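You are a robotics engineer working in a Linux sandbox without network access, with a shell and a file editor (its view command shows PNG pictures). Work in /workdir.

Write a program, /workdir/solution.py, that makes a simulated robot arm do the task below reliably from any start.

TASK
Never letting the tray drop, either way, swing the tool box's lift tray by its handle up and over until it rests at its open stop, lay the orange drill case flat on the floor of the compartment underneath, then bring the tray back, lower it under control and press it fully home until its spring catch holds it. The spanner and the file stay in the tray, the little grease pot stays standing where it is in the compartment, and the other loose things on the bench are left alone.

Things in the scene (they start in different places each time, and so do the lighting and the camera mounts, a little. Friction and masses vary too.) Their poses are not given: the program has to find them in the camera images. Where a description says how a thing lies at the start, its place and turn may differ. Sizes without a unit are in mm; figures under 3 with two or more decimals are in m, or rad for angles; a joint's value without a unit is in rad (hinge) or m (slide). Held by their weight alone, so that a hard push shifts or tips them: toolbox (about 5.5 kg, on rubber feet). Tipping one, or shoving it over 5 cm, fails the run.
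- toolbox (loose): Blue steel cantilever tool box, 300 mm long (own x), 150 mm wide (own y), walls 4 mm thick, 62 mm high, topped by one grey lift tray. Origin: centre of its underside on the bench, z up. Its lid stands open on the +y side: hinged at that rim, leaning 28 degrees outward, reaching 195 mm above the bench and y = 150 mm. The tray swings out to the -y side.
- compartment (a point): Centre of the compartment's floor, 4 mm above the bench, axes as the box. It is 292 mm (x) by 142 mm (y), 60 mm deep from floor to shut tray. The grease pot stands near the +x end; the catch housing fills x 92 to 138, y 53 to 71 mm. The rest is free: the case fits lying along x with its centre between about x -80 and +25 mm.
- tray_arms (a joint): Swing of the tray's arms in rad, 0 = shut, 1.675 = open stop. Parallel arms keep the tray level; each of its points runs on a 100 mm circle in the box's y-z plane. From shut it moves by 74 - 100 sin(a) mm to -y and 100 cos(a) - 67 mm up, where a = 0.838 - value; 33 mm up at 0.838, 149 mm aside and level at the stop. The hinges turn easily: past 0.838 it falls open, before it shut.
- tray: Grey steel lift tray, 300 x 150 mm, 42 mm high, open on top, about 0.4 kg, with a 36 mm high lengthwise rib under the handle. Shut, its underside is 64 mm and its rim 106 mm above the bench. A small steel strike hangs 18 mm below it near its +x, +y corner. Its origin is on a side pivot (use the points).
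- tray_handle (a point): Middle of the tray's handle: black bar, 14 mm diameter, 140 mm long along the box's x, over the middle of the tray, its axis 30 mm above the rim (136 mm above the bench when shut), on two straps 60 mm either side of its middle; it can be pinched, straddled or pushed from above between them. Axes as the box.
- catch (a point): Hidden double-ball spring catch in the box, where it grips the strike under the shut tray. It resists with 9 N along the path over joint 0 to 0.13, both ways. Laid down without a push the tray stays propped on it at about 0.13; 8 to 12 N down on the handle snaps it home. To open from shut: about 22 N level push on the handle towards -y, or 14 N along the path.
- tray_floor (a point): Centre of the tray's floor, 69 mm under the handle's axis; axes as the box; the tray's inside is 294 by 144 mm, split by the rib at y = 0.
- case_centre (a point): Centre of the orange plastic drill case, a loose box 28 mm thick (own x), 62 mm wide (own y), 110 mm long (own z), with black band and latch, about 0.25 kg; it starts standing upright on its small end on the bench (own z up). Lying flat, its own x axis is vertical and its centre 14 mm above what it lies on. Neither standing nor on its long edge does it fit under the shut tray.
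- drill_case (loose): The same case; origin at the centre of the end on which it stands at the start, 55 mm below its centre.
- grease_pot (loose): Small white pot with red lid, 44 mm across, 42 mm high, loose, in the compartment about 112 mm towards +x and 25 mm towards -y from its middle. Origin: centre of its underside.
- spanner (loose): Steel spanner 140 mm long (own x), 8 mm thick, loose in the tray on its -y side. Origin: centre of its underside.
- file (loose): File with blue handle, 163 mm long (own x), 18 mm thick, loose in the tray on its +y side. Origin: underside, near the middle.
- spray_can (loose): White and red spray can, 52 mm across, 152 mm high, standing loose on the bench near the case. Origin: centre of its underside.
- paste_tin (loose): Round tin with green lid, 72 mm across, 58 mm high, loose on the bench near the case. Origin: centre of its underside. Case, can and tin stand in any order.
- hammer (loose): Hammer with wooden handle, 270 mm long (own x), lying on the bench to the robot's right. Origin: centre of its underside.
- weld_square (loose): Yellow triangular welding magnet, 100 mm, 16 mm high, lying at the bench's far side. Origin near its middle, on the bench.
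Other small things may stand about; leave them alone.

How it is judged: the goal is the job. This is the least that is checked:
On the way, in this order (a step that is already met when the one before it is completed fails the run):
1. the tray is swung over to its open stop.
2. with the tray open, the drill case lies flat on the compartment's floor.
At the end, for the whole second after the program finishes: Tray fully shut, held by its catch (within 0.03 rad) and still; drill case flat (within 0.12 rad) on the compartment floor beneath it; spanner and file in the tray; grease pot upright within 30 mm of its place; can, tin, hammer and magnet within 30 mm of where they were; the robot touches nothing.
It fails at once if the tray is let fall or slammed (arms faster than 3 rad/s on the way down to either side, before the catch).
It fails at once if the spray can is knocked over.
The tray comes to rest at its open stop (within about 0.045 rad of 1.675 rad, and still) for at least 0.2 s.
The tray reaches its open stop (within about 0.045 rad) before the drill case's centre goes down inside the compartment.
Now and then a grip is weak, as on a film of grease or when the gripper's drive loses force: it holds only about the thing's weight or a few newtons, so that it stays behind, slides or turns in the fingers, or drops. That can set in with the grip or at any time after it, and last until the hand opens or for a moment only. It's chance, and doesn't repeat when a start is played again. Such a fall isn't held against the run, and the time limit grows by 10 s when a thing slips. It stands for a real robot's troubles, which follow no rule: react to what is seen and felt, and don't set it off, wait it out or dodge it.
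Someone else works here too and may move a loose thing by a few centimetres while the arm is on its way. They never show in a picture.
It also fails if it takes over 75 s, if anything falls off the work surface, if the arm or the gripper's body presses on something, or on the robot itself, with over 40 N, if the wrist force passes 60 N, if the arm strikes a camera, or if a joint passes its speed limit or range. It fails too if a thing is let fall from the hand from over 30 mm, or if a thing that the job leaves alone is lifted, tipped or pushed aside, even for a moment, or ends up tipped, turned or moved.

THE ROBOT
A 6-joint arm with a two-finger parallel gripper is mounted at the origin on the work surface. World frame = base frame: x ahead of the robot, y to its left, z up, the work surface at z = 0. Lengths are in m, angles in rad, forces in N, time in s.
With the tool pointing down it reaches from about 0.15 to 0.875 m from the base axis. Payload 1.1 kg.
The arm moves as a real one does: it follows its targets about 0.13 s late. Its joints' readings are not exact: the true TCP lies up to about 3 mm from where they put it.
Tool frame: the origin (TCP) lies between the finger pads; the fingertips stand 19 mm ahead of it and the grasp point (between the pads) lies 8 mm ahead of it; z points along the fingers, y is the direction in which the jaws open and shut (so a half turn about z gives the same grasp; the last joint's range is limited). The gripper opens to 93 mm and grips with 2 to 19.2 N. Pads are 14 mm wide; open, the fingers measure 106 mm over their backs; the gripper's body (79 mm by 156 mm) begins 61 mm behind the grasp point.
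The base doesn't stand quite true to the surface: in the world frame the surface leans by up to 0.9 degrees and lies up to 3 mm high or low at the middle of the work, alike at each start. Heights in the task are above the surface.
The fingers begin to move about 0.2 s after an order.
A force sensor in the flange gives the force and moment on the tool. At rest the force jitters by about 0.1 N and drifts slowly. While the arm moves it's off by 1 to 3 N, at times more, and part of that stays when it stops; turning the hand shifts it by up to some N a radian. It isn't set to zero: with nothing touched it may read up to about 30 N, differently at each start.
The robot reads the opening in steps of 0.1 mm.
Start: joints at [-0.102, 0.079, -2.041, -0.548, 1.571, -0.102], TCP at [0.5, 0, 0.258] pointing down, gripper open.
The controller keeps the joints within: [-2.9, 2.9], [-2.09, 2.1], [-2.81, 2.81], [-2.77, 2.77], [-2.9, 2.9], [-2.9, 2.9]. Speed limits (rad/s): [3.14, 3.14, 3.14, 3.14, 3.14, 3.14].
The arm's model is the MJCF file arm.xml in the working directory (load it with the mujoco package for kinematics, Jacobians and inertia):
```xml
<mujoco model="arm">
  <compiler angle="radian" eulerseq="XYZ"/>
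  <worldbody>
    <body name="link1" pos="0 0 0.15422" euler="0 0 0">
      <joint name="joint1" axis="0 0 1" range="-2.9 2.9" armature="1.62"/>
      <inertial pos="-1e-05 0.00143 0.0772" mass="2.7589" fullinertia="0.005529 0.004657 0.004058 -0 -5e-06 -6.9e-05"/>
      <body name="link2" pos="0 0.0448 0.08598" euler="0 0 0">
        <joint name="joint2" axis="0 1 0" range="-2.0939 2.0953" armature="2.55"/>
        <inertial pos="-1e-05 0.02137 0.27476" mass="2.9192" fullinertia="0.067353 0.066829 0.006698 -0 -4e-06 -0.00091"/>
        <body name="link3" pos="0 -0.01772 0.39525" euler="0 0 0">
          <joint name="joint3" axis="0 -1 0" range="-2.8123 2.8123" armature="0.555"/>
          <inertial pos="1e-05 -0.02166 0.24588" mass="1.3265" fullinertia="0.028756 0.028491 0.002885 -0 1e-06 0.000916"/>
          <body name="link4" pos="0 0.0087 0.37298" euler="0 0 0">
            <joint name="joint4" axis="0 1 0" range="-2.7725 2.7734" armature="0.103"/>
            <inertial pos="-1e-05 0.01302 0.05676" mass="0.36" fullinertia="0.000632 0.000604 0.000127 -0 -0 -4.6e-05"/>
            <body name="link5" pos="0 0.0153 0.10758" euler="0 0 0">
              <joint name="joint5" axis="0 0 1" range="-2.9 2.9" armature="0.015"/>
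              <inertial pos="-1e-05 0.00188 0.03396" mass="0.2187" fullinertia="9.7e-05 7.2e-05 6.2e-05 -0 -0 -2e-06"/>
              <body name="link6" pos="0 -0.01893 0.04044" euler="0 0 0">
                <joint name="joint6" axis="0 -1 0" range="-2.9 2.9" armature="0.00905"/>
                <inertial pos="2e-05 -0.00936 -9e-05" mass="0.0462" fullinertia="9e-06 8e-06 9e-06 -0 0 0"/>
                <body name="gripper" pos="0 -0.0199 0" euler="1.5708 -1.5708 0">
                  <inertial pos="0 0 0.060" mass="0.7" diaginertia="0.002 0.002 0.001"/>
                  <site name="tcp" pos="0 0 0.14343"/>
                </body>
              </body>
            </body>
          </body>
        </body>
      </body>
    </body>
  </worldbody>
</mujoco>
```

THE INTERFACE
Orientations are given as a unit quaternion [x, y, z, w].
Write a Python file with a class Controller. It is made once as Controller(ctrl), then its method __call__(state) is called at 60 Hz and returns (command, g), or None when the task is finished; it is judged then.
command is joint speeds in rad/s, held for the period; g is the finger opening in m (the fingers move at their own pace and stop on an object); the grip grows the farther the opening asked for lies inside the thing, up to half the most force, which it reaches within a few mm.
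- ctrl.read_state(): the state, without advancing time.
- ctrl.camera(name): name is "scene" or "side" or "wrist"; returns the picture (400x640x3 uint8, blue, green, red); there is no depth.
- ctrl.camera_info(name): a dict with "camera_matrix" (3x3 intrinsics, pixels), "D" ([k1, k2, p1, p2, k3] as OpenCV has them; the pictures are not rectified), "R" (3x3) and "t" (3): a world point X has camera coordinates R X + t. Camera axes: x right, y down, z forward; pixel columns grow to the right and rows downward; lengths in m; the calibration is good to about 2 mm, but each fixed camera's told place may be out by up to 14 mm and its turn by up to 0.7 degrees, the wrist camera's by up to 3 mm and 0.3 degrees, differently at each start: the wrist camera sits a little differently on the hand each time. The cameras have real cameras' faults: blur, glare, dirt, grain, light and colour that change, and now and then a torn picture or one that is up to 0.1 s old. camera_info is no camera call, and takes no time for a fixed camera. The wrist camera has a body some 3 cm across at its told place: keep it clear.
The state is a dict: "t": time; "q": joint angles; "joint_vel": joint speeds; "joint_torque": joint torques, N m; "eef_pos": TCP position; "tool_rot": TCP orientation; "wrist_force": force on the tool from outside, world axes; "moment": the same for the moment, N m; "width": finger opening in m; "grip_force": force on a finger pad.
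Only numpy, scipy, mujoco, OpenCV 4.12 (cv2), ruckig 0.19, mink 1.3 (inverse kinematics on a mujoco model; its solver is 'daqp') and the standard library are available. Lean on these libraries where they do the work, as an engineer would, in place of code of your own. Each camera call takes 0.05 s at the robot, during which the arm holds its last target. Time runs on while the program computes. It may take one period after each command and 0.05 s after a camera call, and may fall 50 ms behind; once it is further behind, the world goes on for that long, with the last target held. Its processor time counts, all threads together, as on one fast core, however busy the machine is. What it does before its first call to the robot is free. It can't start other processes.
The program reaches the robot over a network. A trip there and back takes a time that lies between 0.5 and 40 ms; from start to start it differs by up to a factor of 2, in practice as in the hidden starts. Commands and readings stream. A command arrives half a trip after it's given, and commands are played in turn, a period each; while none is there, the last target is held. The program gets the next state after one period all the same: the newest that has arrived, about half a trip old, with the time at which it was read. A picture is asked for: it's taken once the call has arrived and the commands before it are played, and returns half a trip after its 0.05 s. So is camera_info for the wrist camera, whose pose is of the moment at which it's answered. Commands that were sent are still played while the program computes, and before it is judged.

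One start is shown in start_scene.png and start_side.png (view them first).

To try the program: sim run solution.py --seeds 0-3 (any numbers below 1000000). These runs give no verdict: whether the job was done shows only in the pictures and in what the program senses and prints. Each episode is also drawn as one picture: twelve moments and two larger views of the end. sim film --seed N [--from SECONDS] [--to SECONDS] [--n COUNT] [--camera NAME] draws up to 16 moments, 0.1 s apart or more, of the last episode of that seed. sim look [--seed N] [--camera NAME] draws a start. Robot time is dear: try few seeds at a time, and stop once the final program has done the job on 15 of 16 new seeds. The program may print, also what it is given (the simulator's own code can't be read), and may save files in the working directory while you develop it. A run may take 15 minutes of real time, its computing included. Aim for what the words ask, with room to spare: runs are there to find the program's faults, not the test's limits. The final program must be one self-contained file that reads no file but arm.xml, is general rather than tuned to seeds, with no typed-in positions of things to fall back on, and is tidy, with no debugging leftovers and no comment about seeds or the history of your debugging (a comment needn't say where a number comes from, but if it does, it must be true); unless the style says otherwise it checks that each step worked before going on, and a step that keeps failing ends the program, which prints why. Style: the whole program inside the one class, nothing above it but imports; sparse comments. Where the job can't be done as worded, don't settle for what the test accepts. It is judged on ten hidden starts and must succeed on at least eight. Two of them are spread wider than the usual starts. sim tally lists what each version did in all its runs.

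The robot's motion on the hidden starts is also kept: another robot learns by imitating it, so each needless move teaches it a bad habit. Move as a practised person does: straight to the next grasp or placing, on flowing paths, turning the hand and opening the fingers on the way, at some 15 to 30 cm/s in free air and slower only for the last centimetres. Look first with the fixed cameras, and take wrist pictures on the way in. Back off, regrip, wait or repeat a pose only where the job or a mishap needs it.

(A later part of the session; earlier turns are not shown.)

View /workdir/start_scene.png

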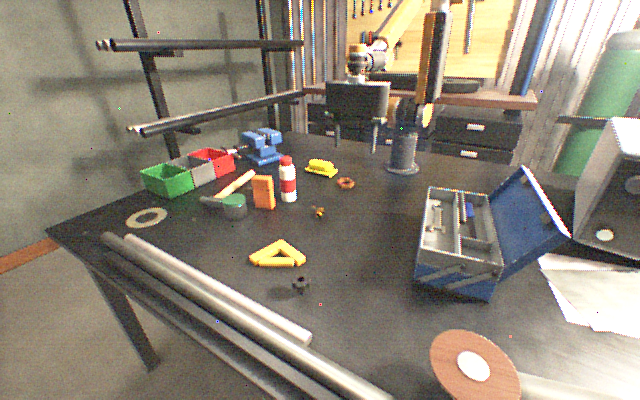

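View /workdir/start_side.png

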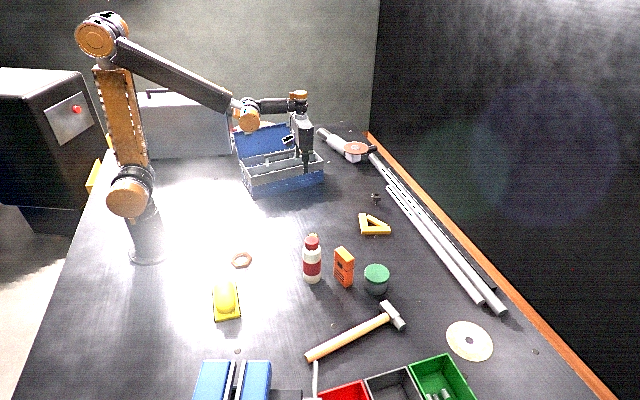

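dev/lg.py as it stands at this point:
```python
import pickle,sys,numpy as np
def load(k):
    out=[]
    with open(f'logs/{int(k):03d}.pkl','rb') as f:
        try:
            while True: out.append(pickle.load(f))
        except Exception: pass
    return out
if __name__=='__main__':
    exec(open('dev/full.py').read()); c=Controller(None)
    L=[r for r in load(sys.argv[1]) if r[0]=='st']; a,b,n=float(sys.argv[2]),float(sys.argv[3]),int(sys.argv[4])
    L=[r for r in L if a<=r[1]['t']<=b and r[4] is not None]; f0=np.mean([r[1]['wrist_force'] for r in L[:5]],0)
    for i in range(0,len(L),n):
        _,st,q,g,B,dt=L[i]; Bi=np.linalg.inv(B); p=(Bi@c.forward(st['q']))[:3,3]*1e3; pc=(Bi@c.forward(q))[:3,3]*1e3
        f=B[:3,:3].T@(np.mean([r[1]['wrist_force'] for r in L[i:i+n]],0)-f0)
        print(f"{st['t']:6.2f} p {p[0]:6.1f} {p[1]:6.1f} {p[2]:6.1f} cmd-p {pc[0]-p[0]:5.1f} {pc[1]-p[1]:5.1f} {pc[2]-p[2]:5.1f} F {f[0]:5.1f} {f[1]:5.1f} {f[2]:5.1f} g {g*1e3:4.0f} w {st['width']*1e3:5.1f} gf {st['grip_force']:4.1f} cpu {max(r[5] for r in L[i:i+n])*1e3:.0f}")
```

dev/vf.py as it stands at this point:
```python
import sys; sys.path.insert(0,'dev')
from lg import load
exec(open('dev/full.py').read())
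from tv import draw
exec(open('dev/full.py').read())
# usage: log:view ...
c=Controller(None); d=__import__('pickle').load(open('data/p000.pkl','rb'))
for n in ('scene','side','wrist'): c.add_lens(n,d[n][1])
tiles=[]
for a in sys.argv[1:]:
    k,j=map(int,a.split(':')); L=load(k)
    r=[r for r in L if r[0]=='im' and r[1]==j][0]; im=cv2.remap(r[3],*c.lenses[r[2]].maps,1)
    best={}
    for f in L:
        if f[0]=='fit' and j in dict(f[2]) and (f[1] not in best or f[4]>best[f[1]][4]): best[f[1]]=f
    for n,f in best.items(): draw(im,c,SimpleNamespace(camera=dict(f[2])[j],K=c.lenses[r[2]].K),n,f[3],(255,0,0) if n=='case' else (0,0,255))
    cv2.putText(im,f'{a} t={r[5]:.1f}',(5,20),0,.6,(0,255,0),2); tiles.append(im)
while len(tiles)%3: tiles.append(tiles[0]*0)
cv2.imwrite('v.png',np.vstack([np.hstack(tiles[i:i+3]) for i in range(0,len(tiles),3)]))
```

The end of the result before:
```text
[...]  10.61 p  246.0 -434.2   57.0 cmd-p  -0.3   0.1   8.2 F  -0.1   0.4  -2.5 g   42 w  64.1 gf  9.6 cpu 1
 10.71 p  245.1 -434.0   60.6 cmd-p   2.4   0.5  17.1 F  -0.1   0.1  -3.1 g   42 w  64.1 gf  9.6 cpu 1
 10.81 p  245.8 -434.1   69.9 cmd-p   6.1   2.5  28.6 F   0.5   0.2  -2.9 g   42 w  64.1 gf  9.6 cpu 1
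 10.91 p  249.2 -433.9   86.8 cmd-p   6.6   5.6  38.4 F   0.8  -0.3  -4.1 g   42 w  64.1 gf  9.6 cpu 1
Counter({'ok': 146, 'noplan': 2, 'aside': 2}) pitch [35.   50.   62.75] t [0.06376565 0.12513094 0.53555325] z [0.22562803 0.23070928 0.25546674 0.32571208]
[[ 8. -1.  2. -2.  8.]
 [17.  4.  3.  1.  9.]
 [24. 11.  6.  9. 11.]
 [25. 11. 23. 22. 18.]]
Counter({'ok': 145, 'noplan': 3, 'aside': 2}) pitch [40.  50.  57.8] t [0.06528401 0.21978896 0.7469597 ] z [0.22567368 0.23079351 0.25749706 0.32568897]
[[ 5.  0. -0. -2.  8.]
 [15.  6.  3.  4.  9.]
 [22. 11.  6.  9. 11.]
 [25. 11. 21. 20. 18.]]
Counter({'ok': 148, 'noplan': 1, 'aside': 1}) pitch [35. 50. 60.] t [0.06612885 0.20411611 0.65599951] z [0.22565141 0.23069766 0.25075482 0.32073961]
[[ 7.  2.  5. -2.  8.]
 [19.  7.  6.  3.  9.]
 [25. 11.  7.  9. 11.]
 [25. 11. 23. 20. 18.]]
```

```bash
cd /workdir; cat > dev/fault_tray.py <<'E'

def FAULT(s, st, g):
    if not hasattr(s, 'delay'):
        s.which, s.delay = CASES[int(s.f.name[-7:-4]) % len(CASES)]; s.t0 = None; s.done = False
        print('fault', s.which, s.delay)
    if s.t0 is None and s.tray == s.which and st['grip_force'] > 5 and st['width'] < .02: s.t0 = st['t']
    if s.t0 is not None and not s.done and st['t'] > s.t0 + s.delay:
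        if g > .03: s.done = True
        else: return min(.032, .014 + .04 * (st['t'] - s.t0 - s.delay))
    return g
CASES = [(0, 0.), (0, .7), (1.675, .0), (1.675, .9)]
E
cat dbg.py dev/fault_tray.py > dbg_f.py; sim run dbg_f.py --seeds 19,21,22,23 > out.txt; grep -v "fit case\|fit can\|printed" out.txt
```

```text
seed 19: ran (29.56 s)
  peaks (forces smoothed over 0.04 s; joint_speed as a share of its limit): {'wrist_N': 29.92, 'joint_speed': 0.47}
    LOG 24
    fault 0 0.0
    2.56 fit 0 ['wrist3'] p=[455 264  -3] rv=[  0.    0.  -15.4] d=[-2  3  2] s=1.01
    3.84 < take_handle True
    5.46 < swing_tray False
    7.12 fit 0 ['wrist6', 'scene4', 'side5'] p=[455 263  -3] rv=[  0.    0.  -14.7] d=[0 0 0] s=6.48
    7.27 fit 1.675 ['wrist6', 'scene4', 'side5'] p=[453 262  -3] rv=[  0.    0.  -14.6] d=[-2 -1  0] s=4.18
    7.27 fit 0 ['wrist6'] p=[455 264  -3] rv=[  0.    0.  -15.8] d=[ 0  1 -1] s=0.90
    7.28 fit 0.13 ['wrist6'] p=[455 263  -6] rv=[  0.   0. -16.] d=[ 0  0 -3] s=0.05
    7.32 fit 1.675 ['wrist6'] p=[457 264  -6] rv=[  0.    0.  -15.4] d=[ 2  1 -3] s=0.24
    7.50 fit 0 ['wrist7'] p=[455 264  -3] rv=[  0.    0.  -15.5] d=[ 0  1 -1] s=0.92
    9.05 < take_handle True
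    11.22 < swing_tray True
    11.53 < move_tray 
    11.78 plan 1 [-0.7631 -0.0668 -0.6428] [ 0.6403  0.056  -0.766 ] (0, 0.013) 0.0179 1.4013 False
    15.18 < pick held
    21.43 < put_down True
    23.29 fit 1.675 ['wrist12'] p=[455 263  -3] rv=[  0.   0. -15.] d=[0 0 0] s=1.87
    23.32 < lies_flat True
    23.32 < stow_case 
    24.62 < take_handle True
    26.68 < swing_tray True
    28.18 fit 0 ['wrist15'] p=[455 264  -3] rv=[  0.    0.  -15.3] d=[ 0  2 -1] s=1.00
    28.22 fit 0.13 ['wrist15'] p=[455 263  -3] rv=[  0.    0.  -15.5] d=[ 0  1 -1] s=0.15
    28.23 fit 1.675 ['wrist15'] p=[457 264  -6] rv=[  0.    0.  -15.4] d=[ 3  2 -3] s=0.30
    28.25 < move_tray 
seed 21: ran (35.31 s)
  peaks (forces smoothed over 0.04 s; joint_speed as a share of its limit): {'wrist_N': 27.13, 'joint_speed': 0.48}
    LOG 23
    fault 1.675 0.9
    2.21 fit 0 ['wrist3'] p=[529 183  -2] rv=[  0.   0. -14.] d=[1 0 4] s=1.28
    3.49 < take_handle True
    5.61 < swing_tray True
    5.91 < move_tray 
    6.16 plan 1 [ 0.6403 -0.056  -0.766 ] [ 0.7631 -0.0668  0.6428] (0, 0.013) 0.022 1.4117 False
    9.35 < pick held
    14.66 < put_down True
    16.53 fit 1.675 ['wrist8'] p=[528 182  -1] rv=[  0.    0.  -13.9] d=[-1 -2  2] s=1.81
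    16.57 < lies_flat True
    16.57 < stow_case 
    17.85 < take_handle True
    20.12 < swing_tray False
    21.77 fit 0 ['wrist11', 'scene9', 'side10'] p=[529 182  -1] rv=[  0.    0.  -14.2] d=[ 0 -1  0] s=4.60
    21.93 fit 1.675 ['wrist11', 'scene9', 'side10'] p=[533 181  -1] rv=[  0.    0.  -13.3] d=[ 4 -2  0] s=2.66
    21.93 fit 0 ['wrist11'] p=[529 182  -2] rv=[  0.    0.  -13.7] d=[ 0 -1 -1] s=0.63
    21.97 fit 0.13 ['wrist11'] p=[530 186  -3] rv=[  0.    0.  -13.9] d=[ 2  3 -3] s=1.03
    21.98 fit 1.675 ['wrist11'] p=[529 181   1] rv=[  0.    0.  -14.3] d=[ 1 -2  2] s=0.07
    22.45 fit 0.13 ['wrist12'] p=[530 186  -4] rv=[  0.    0.  -13.9] d=[ 1  3 -3] s=1.30
    23.85 < take_handle True
    26.88 < swing_tray False
    28.48 fit 0 ['wrist15', 'scene13', 'side14'] p=[527 183  -4] rv=[  0.    0.  -14.2] d=[-3 -4  0] s=3.45
    28.64 fit 1.675 ['wrist15', 'scene13', 'side14'] p=[529 183  -4] rv=[  0.   0. -14.] d=[-1 -4  0] s=6.19
    28.66 fit 0 ['wrist15'] p=[531 184  -6] rv=[  0.    0.  -13.7] d=[ 1 -2 -2] s=0.32
    28.68 fit 0.13 ['wrist15'] p=[526 188  -5] rv=[  0.    0.  -13.6] d=[-4  1 -1] s=0.59
    28.69 fit 1.675 ['wrist15'] p=[527 184  -4] rv=[  0.   0. -14.] d=[-3 -3  0] s=0.99
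    28.85 fit 1.675 ['wrist16'] p=[527 182  -1] rv=[  0.    0.  -13.5] d=[-3 -5  3] s=1.53
    30.37 < take_handle True
    32.42 < swing_tray True
    33.93 fit 0 ['wrist19'] p=[529 183   1] rv=[  0.    0.  -14.1] d=[ 1 -1  2] s=1.14
    33.95 fit 0.13 ['wrist19'] p=[531 186   1] rv=[  0.   0. -13.] d=[3 3 2] s=0.57
    33.98 fit 1.675 ['wrist19'] p=[526 181  -3] rv=[  0.   0. -14.] d=[-1 -2 -2] s=0.33
    34.00 < move_tray 
seed 22: ran (24.44 s)
  peaks (forces smoothed over 0.04 s; joint_speed as a share of its limit): {'wrist_N': 20.0, 'joint_speed': 0.59}
    LOG 25
    fault 0 0.7
    2.09 fit 0 ['wrist3'] p=[489 154  -4] rv=[0.  0.  5.4] d=[1 1 1] s=1.05
    3.41 < take_handle True
    5.69 < swing_tray False
    7.35 fit 0 ['wrist6', 'scene4', 'side5'] p=[485 160  -4] rv=[0.  0.  5.1] d=[-4  4  0] s=3.23
    7.50 fit 1.675 ['wrist6', 'scene4', 'side5'] p=[485 163  -4] rv=[0.  0.  5.1] d=[-4  7  0] s=5.82
    7.52 fit 0 ['wrist6'] p=[490 152  -4] rv=[0.  0.  5.9] d=[ 1 -3  0] s=0.54
    7.55 fit 0.13 ['wrist6'] p=[488 157  -3] rv=[0.  0.  5.9] d=[-1  2  0] s=0.53
    7.57 fit 1.675 ['wrist6'] p=[488 154  -2] rv=[0.  0.  5.5] d=[-1 -2  1] s=1.44
    7.58 < move_tray 
    7.85 plan 1 [-0.433 -0.25  -0.866] [-0.75  -0.433  0.5  ] (0, 0.013) 0.0159 1.7034 False
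    11.37 < pick held
    16.32 < put_down True
    18.16 fit 1.675 ['wrist9'] p=[488 153  -2] rv=[0.  0.  5.7] d=[-1 -2  1] s=1.78
    18.19 < lies_flat True
    18.19 < stow_case 
    19.48 < take_handle True
    21.56 < swing_tray True
    23.07 fit 0 ['wrist12'] p=[489 154  -3] rv=[0.  0.  5.2] d=[ 1  0 -1] s=1.05
    23.08 fit 0.13 ['wrist12'] p=[486 158   1] rv=[0.  0.  6.3] d=[-1  3  3] s=0.28
    23.12 fit 1.675 ['wrist12'] p=[492 155  -4] rv=[0.  0.  5.4] d=[ 4  1 -2] s=0.26
    23.13 < move_tray 
seed 23: ran (26.69 s)
  peaks (forces smoothed over 0.04 s; joint_speed as a share of its limit): {'wrist_N': 18.3, 'joint_speed': 0.61}; upsets: ['drill_case was moved 27 mm at 2.5 s']
    LOG 26
    fault 1.675 0.0
    1.79 fit 0 ['wrist3'] p=[550  60   2] rv=[  0.    0.  -13.1] d=[1 0 3] s=1.56
    3.11 < take_handle True
    5.22 < swing_tray True
    5.54 < move_tray 
    5.74 plan 1 [ 0.4394  0.6275 -0.6428] [-0.3687 -0.5265 -0.766 ] (0, 0.013) 0.0066 1.4802 False
    8.79 < pick held
    13.17 < put_down True
    15.10 fit 1.675 ['wrist8'] p=[549  59   3] rv=[  0.    0.  -13.2] d=[-1 -2  0] s=1.52
    15.15 < lies_flat True
    15.15 < stow_case 
    16.43 < take_handle True
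    18.13 < swing_tray False
    19.83 fit 0 ['wrist11', 'scene9', 'side10'] p=[547  59   3] rv=[  0.    0.  -13.2] d=[-3 -2  0] s=3.32
    19.98 fit 1.675 ['wrist11', 'scene9', 'side10'] p=[549  59   3] rv=[  0.   0. -13.] d=[-1 -1  0] s=6.08
    19.98 fit 0 ['wrist11'] p=[546  58   4] rv=[  0.    0.  -12.8] d=[-4 -3  2] s=0.51
    20.00 fit 0.13 ['wrist11'] p=[548  60   5] rv=[  0.    0.  -13.1] d=[-1 -1  2] s=0.49
    20.03 fit 1.675 ['wrist11'] p=[549  59   3] rv=[  0.    0.  -12.7] d=[-1 -1  1] s=1.19
    20.19 fit 1.675 ['wrist12'] p=[549  60   3] rv=[  0.    0.  -13.1] d=[ 0 -1  0] s=1.31
    21.71 < take_handle True
    23.76 < swing_tray True
    25.31 fit 0 ['wrist15'] p=[550  60   3] rv=[  0.    0.  -13.2] d=[ 0 -1  0] s=1.54
    25.32 fit 0.13 ['wrist15'] p=[551  63   2] rv=[  0.    0.  -12.9] d=[ 1  2 -1] s=0.93
    25.36 fit 1.675 ['wrist15'] p=[551  61   3] rv=[  0.    0.  -13.3] d=[2 1 1] s=0.82
    25.38 < move_tray 
seed 19 drawn, picture: /workdir/pics/film_45_19.png
seed 21 drawn, picture: /workdir/pics/film_45_21.png
seed 22 drawn, picture: /workdir/pics/film_45_22.png
seed 23 drawn, picture: /workdir/pics/film_45_23.png
4 run
```

```bash
cd /workdir; python dev/lg.py 23 23.7 25.2 3; echo; python dev/lg.py 24 3.7 5.6 4; echo;  python dev/lg.py 23 17.7 20.3 6; python dev/vf.py 23:11 23:12 23:19
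```

View /workdir/v.png

```text
 23.70 p   -9.4   -9.0  138.9 cmd-p  -0.6  -0.3  -0.8 F   0.0   0.0  -0.0 g    0 w  51.8 gf  0.0 cpu 0
 23.75 p   -9.3   -8.9  139.0 cmd-p  -0.7  -0.4  -0.9 F   0.1  -0.0   0.0 g    0 w  39.4 gf  0.0 cpu 0
 23.80 p   -9.2   -8.9  139.0 cmd-p  -0.8  -0.4  -0.9 F   0.1   0.0   0.1 g    0 w  25.4 gf  0.0 cpu 0
 23.85 p   -9.3   -9.3  139.2 cmd-p  -0.8   0.0  -1.2 F  -1.5   0.4   3.7 g    0 w  12.8 gf  9.3 cpu 3
 23.90 p   -9.2   -9.4  139.3 cmd-p  -0.8   0.2  -1.3 F   0.1   1.2   1.5 g    0 w  12.8 gf  9.4 cpu 0
 23.95 p   -9.3   -9.3  139.2 cmd-p  -0.7   0.4  -1.6 F   0.9   0.6   1.7 g    0 w  12.8 gf  9.4 cpu 1
 24.00 p   -9.3   -9.2  139.1 cmd-p  -0.7   1.0  -2.0 F  -0.4  -0.6   3.8 g    0 w  12.8 gf  9.3 cpu 1
 24.05 p   -9.3   -9.0  139.0 cmd-p  -0.7   1.8  -2.8 F  -0.7  -1.2   3.6 g    0 w  12.8 gf  9.3 cpu 0
 24.10 p   -9.3   -8.6  138.7 cmd-p  -0.7   2.6  -3.5 F   0.4  -0.3   2.6 g    0 w  12.8 gf  9.3 cpu 0
 24.15 p   -9.3   -7.9  137.9 cmd-p  -0.7   3.1  -3.9 F   2.1   1.7   0.1 g    0 w  12.8 gf  9.4 cpu 0
 24.20 p   -9.3   -6.8  136.8 cmd-p  -0.7   3.1  -3.9 F   4.9   3.5  -3.6 g    0 w  12.9 gf  9.5 cpu 0
 24.25 p   -9.4   -5.4  135.4 cmd-p  -0.6   2.8  -3.6 F   6.3   4.8  -4.9 g    0 w  12.9 gf  9.6 cpu 0
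 24.30 p   -9.3   -4.2  134.1 cmd-p  -0.7   2.6  -3.3 F   4.8   3.7  -2.7 g    0 w  12.9 gf  9.5 cpu 1
 24.35 p   -9.2   -3.3  133.1 cmd-p  -0.8   2.6  -3.3 F  -4.3  -5.0  10.5 g    0 w  12.9 gf  9.2 cpu 0
 24.40 p   -8.9   -3.1  132.8 cmd-p  -1.1   3.2  -4.0 F  -8.3 -10.1  15.9 g    0 w  12.8 gf  9.3 cpu 0
 24.45 p   -8.6   -3.0  132.5 cmd-p  -1.4   4.0  -4.6 F  -8.0 -12.6  16.8 g    0 w  12.8 gf  9.5 cpu 0
 24.50 p   -8.2   -2.9  131.9 cmd-p  -1.8   4.7  -5.0 F  -7.8 -14.6  17.7 g    0 w  12.8 gf  9.6 cpu 1
 24.55 p   -7.6   -2.8  131.2 cmd-p  -2.4   5.5  -5.3 F  -6.8 -16.6  18.2 g    0 w  12.8 gf  9.6 cpu 0
 24.60 p   -7.0   -2.8  130.5 cmd-p  -3.0   6.2  -5.4 F  -6.4 -18.9  19.1 g    0 w  12.9 gf  9.6 cpu 2
 24.65 p   -6.5   -2.7  129.7 cmd-p  -0.2  -0.1   0.3 F  -5.3 -18.7  19.1 g    0 w  13.1 gf  9.6 cpu 0
 24.70 p   -6.1   -2.6  129.0 cmd-p  -0.7  -0.4   1.2 F  -6.5 -17.3  16.6 g    0 w  13.3 gf  9.5 cpu 1
 24.75 p   -6.0   -3.0  129.1 cmd-p  -1.2  -0.3   1.7 F  -5.2 -11.5   9.3 g    0 w  12.8 gf  9.6 cpu 0
 24.80 p   -6.1   -3.2  129.3 cmd-p  -1.7  -0.8   2.7 F  -0.3  -6.1   2.3 g    0 w  12.8 gf  9.6 cpu 0
 24.85 p   -6.3   -3.4  129.4 cmd-p  -2.3  -1.8   4.1 F   5.6  -0.8  -4.6 g    0 w  12.8 gf  9.6 cpu 0
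 24.90 p   -6.5   -3.6  129.7 cmd-p  -2.7  -3.2   5.8 F  10.3   1.7  -8.3 g    0 w  12.8 gf  9.6 cpu 0
 24.95 p   -6.7   -4.3  130.6 cmd-p  -3.0  -4.6   7.0 F  13.5   3.6 -12.2 g    0 w  12.8 gf  9.6 cpu 0
 25.00 p   -7.4   -5.1  131.8 cmd-p  -2.5  -6.4   8.1 F  13.3   6.7 -13.7 g    0 w  12.8 gf  9.6 cpu 1
 25.05 p   -8.4   -6.1  133.3 cmd-p  -1.6  -8.3   8.8 F  14.0   6.3 -12.7 g    0 w  12.8 gf  9.6 cpu 1
 25.10 p   -8.4   -8.3  135.6 cmd-p  -1.5  -9.6   9.0 F  10.1   1.8  -6.6 g    0 w  12.8 gf  9.6 cpu 0
 25.15 p   -8.4  -11.2  138.3 cmd-p  -1.6 -10.5   8.9 F   8.5   0.7  -5.1 g    0 w  12.8 gf  9.6 cpu 0
 25.20 p   -8.5  -14.3  141.0 cmd-p  -1.5 -11.9   8.9 F   9.9   1.8  -6.5 g    0 w  12.8 gf  9.6 cpu 0

  3.71 p   -9.4    0.5  129.8 cmd-p  -0.6  -0.5  -0.8 F   0.0  -0.0  -0.0 g    0 w  48.0 gf  0.0 cpu 0
  3.77 p   -9.3    0.6  129.9 cmd-p  -0.7  -0.6  -0.9 F  -1.1  -2.2   1.0 g    0 w  30.2 gf  0.0 cpu 0
  3.84 p   -9.0    0.0  129.4 cmd-p  -1.0  -0.0  -0.4 F  -5.9 -14.7  13.7 g    0 w  12.8 gf 10.0 cpu 3
  3.91 p   -9.1   -0.1  129.4 cmd-p  -0.9  -0.1  -0.2 F  -4.6 -11.2  11.2 g    0 w  12.8 gf  9.5 cpu 0
  3.98 p   -9.1   -0.2  129.5 cmd-p  -0.9  -0.9   0.7 F  -2.5  -7.7   7.3 g    0 w  12.8 gf  9.5 cpu 0
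  4.04 p   -9.2   -0.3  129.6 cmd-p  -0.8  -2.4   2.3 F   0.3  -2.5   0.8 g    0 w  12.8 gf  9.6 cpu 0
  4.11 p   -9.9   -0.2  130.1 cmd-p  -0.2  -5.0   4.3 F  -0.2  -0.3  -0.6 g    0 w  14.9 gf  0.0 cpu 1
  4.17 p  -10.3   -1.6  131.2 cmd-p   0.3  -6.5   5.9 F  -0.5   0.4  -0.4 g    0 w  17.5 gf  0.0 cpu 1
  4.24 p  -10.4   -3.7  133.5 cmd-p   0.4  -7.9   6.5 F   0.5   4.2  -4.9 g    0 w  20.1 gf  1.3 cpu 0
  4.31 p  -10.9   -6.0  136.1 cmd-p   0.9  -9.7   7.2 F   1.7   8.9  -9.4 g    0 w  22.8 gf  3.7 cpu 1
  4.38 p  -11.4   -8.9  138.7 cmd-p   1.4 -11.7   8.0 F   2.0  10.1 -10.5 g    0 w  25.5 gf  5.4 cpu 3
  4.44 p  -11.4  -12.9  141.6 cmd-p   0.1   3.1  -2.3 F  -0.8   1.4  -1.1 g    0 w  28.2 gf  2.6 cpu 0
  4.51 p  -10.4  -13.3  142.9 cmd-p  -0.6   3.9  -4.1 F  -0.4  -0.1  -0.1 g    0 w  30.7 gf  0.0 cpu 0
  4.58 p  -10.4  -11.6  141.5 cmd-p  -0.1   3.1  -3.7 F  -0.2   0.1  -0.2 g    0 w  31.6 gf  0.0 cpu 1
  4.64 p  -10.3  -10.3  140.1 cmd-p   0.2   3.1  -3.7 F   0.0  -0.5  -0.4 g    0 w  31.9 gf  0.0 cpu 1
  4.71 p  -10.0   -9.0  138.8 cmd-p  -0.0   3.4  -4.1 F  -0.2  -0.6   0.2 g    0 w  32.0 gf  0.0 cpu 0
  4.78 p   -9.6   -7.5  137.4 cmd-p  -0.4   3.5  -4.2 F  -0.2  -0.8  -0.5 g    0 w  32.0 gf  0.0 cpu 0
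  4.84 p   -9.4   -5.8  135.9 cmd-p  -0.6   3.2  -4.1 F  -0.6  -1.0  -0.4 g    0 w  32.0 gf  0.0 cpu 0
  4.91 p   -9.5   -4.1  134.2 cmd-p  -0.5   2.9  -3.8 F  -0.1  -1.0  -0.2 g    0 w  32.0 gf  0.0 cpu 0
  4.97 p   -9.5   -2.6  132.7 cmd-p  -0.5   2.5  -3.6 F   0.0  -0.6  -0.8 g    0 w  32.0 gf  0.0 cpu 1
  5.04 p   -9.5   -1.2  131.3 cmd-p  -0.5   2.3  -3.4 F   0.1  -0.7  -0.7 g    0 w  32.0 gf  0.0 cpu 0
  5.11 p   -9.5    0.1  130.0 cmd-p  -0.5   2.1  -3.4 F   0.0  -0.6  -0.1 g    0 w  32.0 gf  0.0 cpu 1
  5.17 p   -9.5    1.2  128.7 cmd-p  -0.5   1.9  -3.4 F  -0.2  -1.0   0.2 g    0 w  32.0 gf  0.0 cpu 1
  5.24 p   -9.3    2.1  127.5 cmd-p  -0.7   2.0  -3.3 F  -1.5  -4.8   4.3 g    0 w  32.0 gf  1.7 cpu 1
  5.31 p   -9.0    2.7  126.4 cmd-p  -1.0   2.0  -3.0 F  -1.3  -4.8   4.1 g    0 w  32.1 gf  2.3 cpu 0
  5.38 p   -9.0    3.7  125.3 cmd-p  -1.0   1.3  -2.4 F   0.6  -2.8   1.1 g    0 w  32.1 gf  1.5 cpu 1
  5.44 p   -9.2    4.8  124.4 cmd-p  -0.8   0.3  -1.5 F   0.2  -0.7  -0.3 g    0 w  32.0 gf  0.2 cpu 0
  5.51 p   -9.6    5.5  123.6 cmd-p   0.2  -0.4   0.5 F  -0.3  -0.6  -0.6 g   60 w  32.0 gf  0.0 cpu 0
  5.58 p   -9.5    5.8  123.6 cmd-p   0.1  -0.6   0.4 F  -0.1  -0.5  -0.5 g   60 w  32.0 gf  0.0 cpu 0

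 17.70 p   -9.2 -148.4  129.8 cmd-p  -0.8  -0.2  -0.8 F  -0.1  -0.0  -0.0 g    0 w  51.8 gf  0.0 cpu 0
 17.80 p   -9.1 -148.4  129.9 cmd-p  -0.9  -0.2  -0.9 F   1.1   3.0  -1.9 g    0 w  25.4 gf  0.0 cpu 5
 17.90 p   -9.2 -148.6  129.9 cmd-p  -0.8   0.4  -0.5 F   2.1   4.2  -1.7 g    0 w  12.8 gf  9.6 cpu 1
 18.00 p   -9.2 -148.6  129.9 cmd-p  -0.7   3.7   3.4 F   4.3   0.7  -3.0 g    0 w  12.8 gf  9.5 cpu 0
 18.10 p   -9.5 -148.1  130.5 cmd-p  -0.4  11.9  10.6 F   6.1  -3.1  -6.5 g    0 w  12.8 gf  9.6 cpu 1
 18.20 p   -9.4 -142.9  135.7 cmd-p  -0.5  18.9  13.8 F   2.7  -5.1  -3.3 g    0 w  12.8 gf  9.6 cpu 1
 18.30 p   -9.4 -133.0  143.7 cmd-p  -0.5  22.5  12.1 F  -1.5  -7.3   0.7 g    0 w  12.8 gf  9.6 cpu 1
 18.40 p   -9.3 -120.5  151.3 cmd-p  -0.6  24.2   8.8 F  -5.2  -7.1   5.7 g    0 w  12.8 gf  9.6 cpu 1
 18.50 p   -9.2 -106.3  157.3 cmd-p  -0.7  24.9   5.2 F  -3.2  -4.6   3.4 g    0 w  12.8 gf  9.5 cpu 0
 18.60 p   -9.5  -90.9  161.4 cmd-p  -0.4  25.0   1.2 F  -2.3  -2.4   0.3 g    0 w  12.8 gf  9.7 cpu 0
 18.70 p   -9.4  -74.7  162.8 cmd-p  -0.5  24.3  -2.7 F  -0.7  -1.7  -0.9 g    0 w  12.8 gf  9.7 cpu 0
 18.80 p   -9.3  -58.2  161.5 cmd-p  -0.6  21.8  -6.1 F   1.2  -1.4  -2.2 g    0 w  12.8 gf  9.7 cpu 0
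 18.90 p   -9.3  -43.0  157.8 cmd-p  -0.7  17.4  -7.8 F   2.1  -0.5  -3.1 g    0 w  12.8 gf  9.7 cpu 0
 19.00 p   -9.3  -30.4  152.8 cmd-p  -0.7  11.9  -7.3 F   1.3   0.9  -1.0 g    0 w  13.7 gf  0.0 cpu 1
 19.10 p   -9.8  -21.3  147.8 cmd-p  -0.2   7.4  -5.8 F   0.1   1.1  -2.1 g    0 w  17.5 gf  0.8 cpu 0
 19.20 p  -10.0  -15.4  143.8 cmd-p   0.0   5.0  -4.6 F   0.4   1.2  -1.3 g    0 w  21.5 gf  0.9 cpu 1
 19.30 p   -9.5  -11.8  141.2 cmd-p  -0.5   4.2  -4.4 F  -0.2  -0.6   0.5 g    0 w  25.4 gf  0.0 cpu 1
 19.40 p   -9.1   -8.8  139.0 cmd-p  -0.9   3.6  -4.5 F   0.4  -0.4   0.1 g    0 w  29.5 gf  0.0 cpu 1
 19.50 p   -9.1   -6.2  136.6 cmd-p  -0.9   3.1  -4.1 F  -0.1  -0.1  -0.2 g    0 w  31.6 gf  0.0 cpu 1
 19.60 p   -9.2   -3.9  134.3 cmd-p  -0.8   2.7  -3.8 F   0.1  -0.9   0.1 g    0 w  32.0 gf  0.0 cpu 0
 19.70 p   -9.2   -1.9  132.2 cmd-p  -0.8   2.4  -3.6 F   0.5  -0.4   0.2 g    0 w  32.0 gf  0.0 cpu 1
 19.80 p   -9.3   -0.1  130.3 cmd-p  -0.7   2.2  -3.5 F   0.6  -0.5   0.0 g    0 w  32.0 gf  0.0 cpu 1
 19.90 p   -9.3    1.6  128.3 cmd-p  -0.7   2.0  -3.5 F  -0.3  -3.0   2.0 g    0 w  32.0 gf  0.0 cpu 0
 20.00 p   -8.9    2.5  126.7 cmd-p  -1.1   2.2  -3.1 F  -1.1  -4.8   4.0 g    0 w  32.1 gf  2.1 cpu 0
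 20.10 p   -8.7    3.7  125.3 cmd-p  -1.3   1.4  -2.2 F  -0.5  -4.1   2.8 g    0 w  32.1 gf  2.1 cpu 0
 20.20 p   -8.7    4.5  124.5 cmd-p   0.1  -0.7   0.6 F   0.5  -2.0  -0.5 g   60 w  32.1 gf  1.1 cpu 1
 20.30 p   -8.8    4.6  124.5 cmd-p   0.1  -0.8   0.7 F   0.4  -1.5  -0.8 g   60 w  32.0 gf  0.5 cpu 0
```

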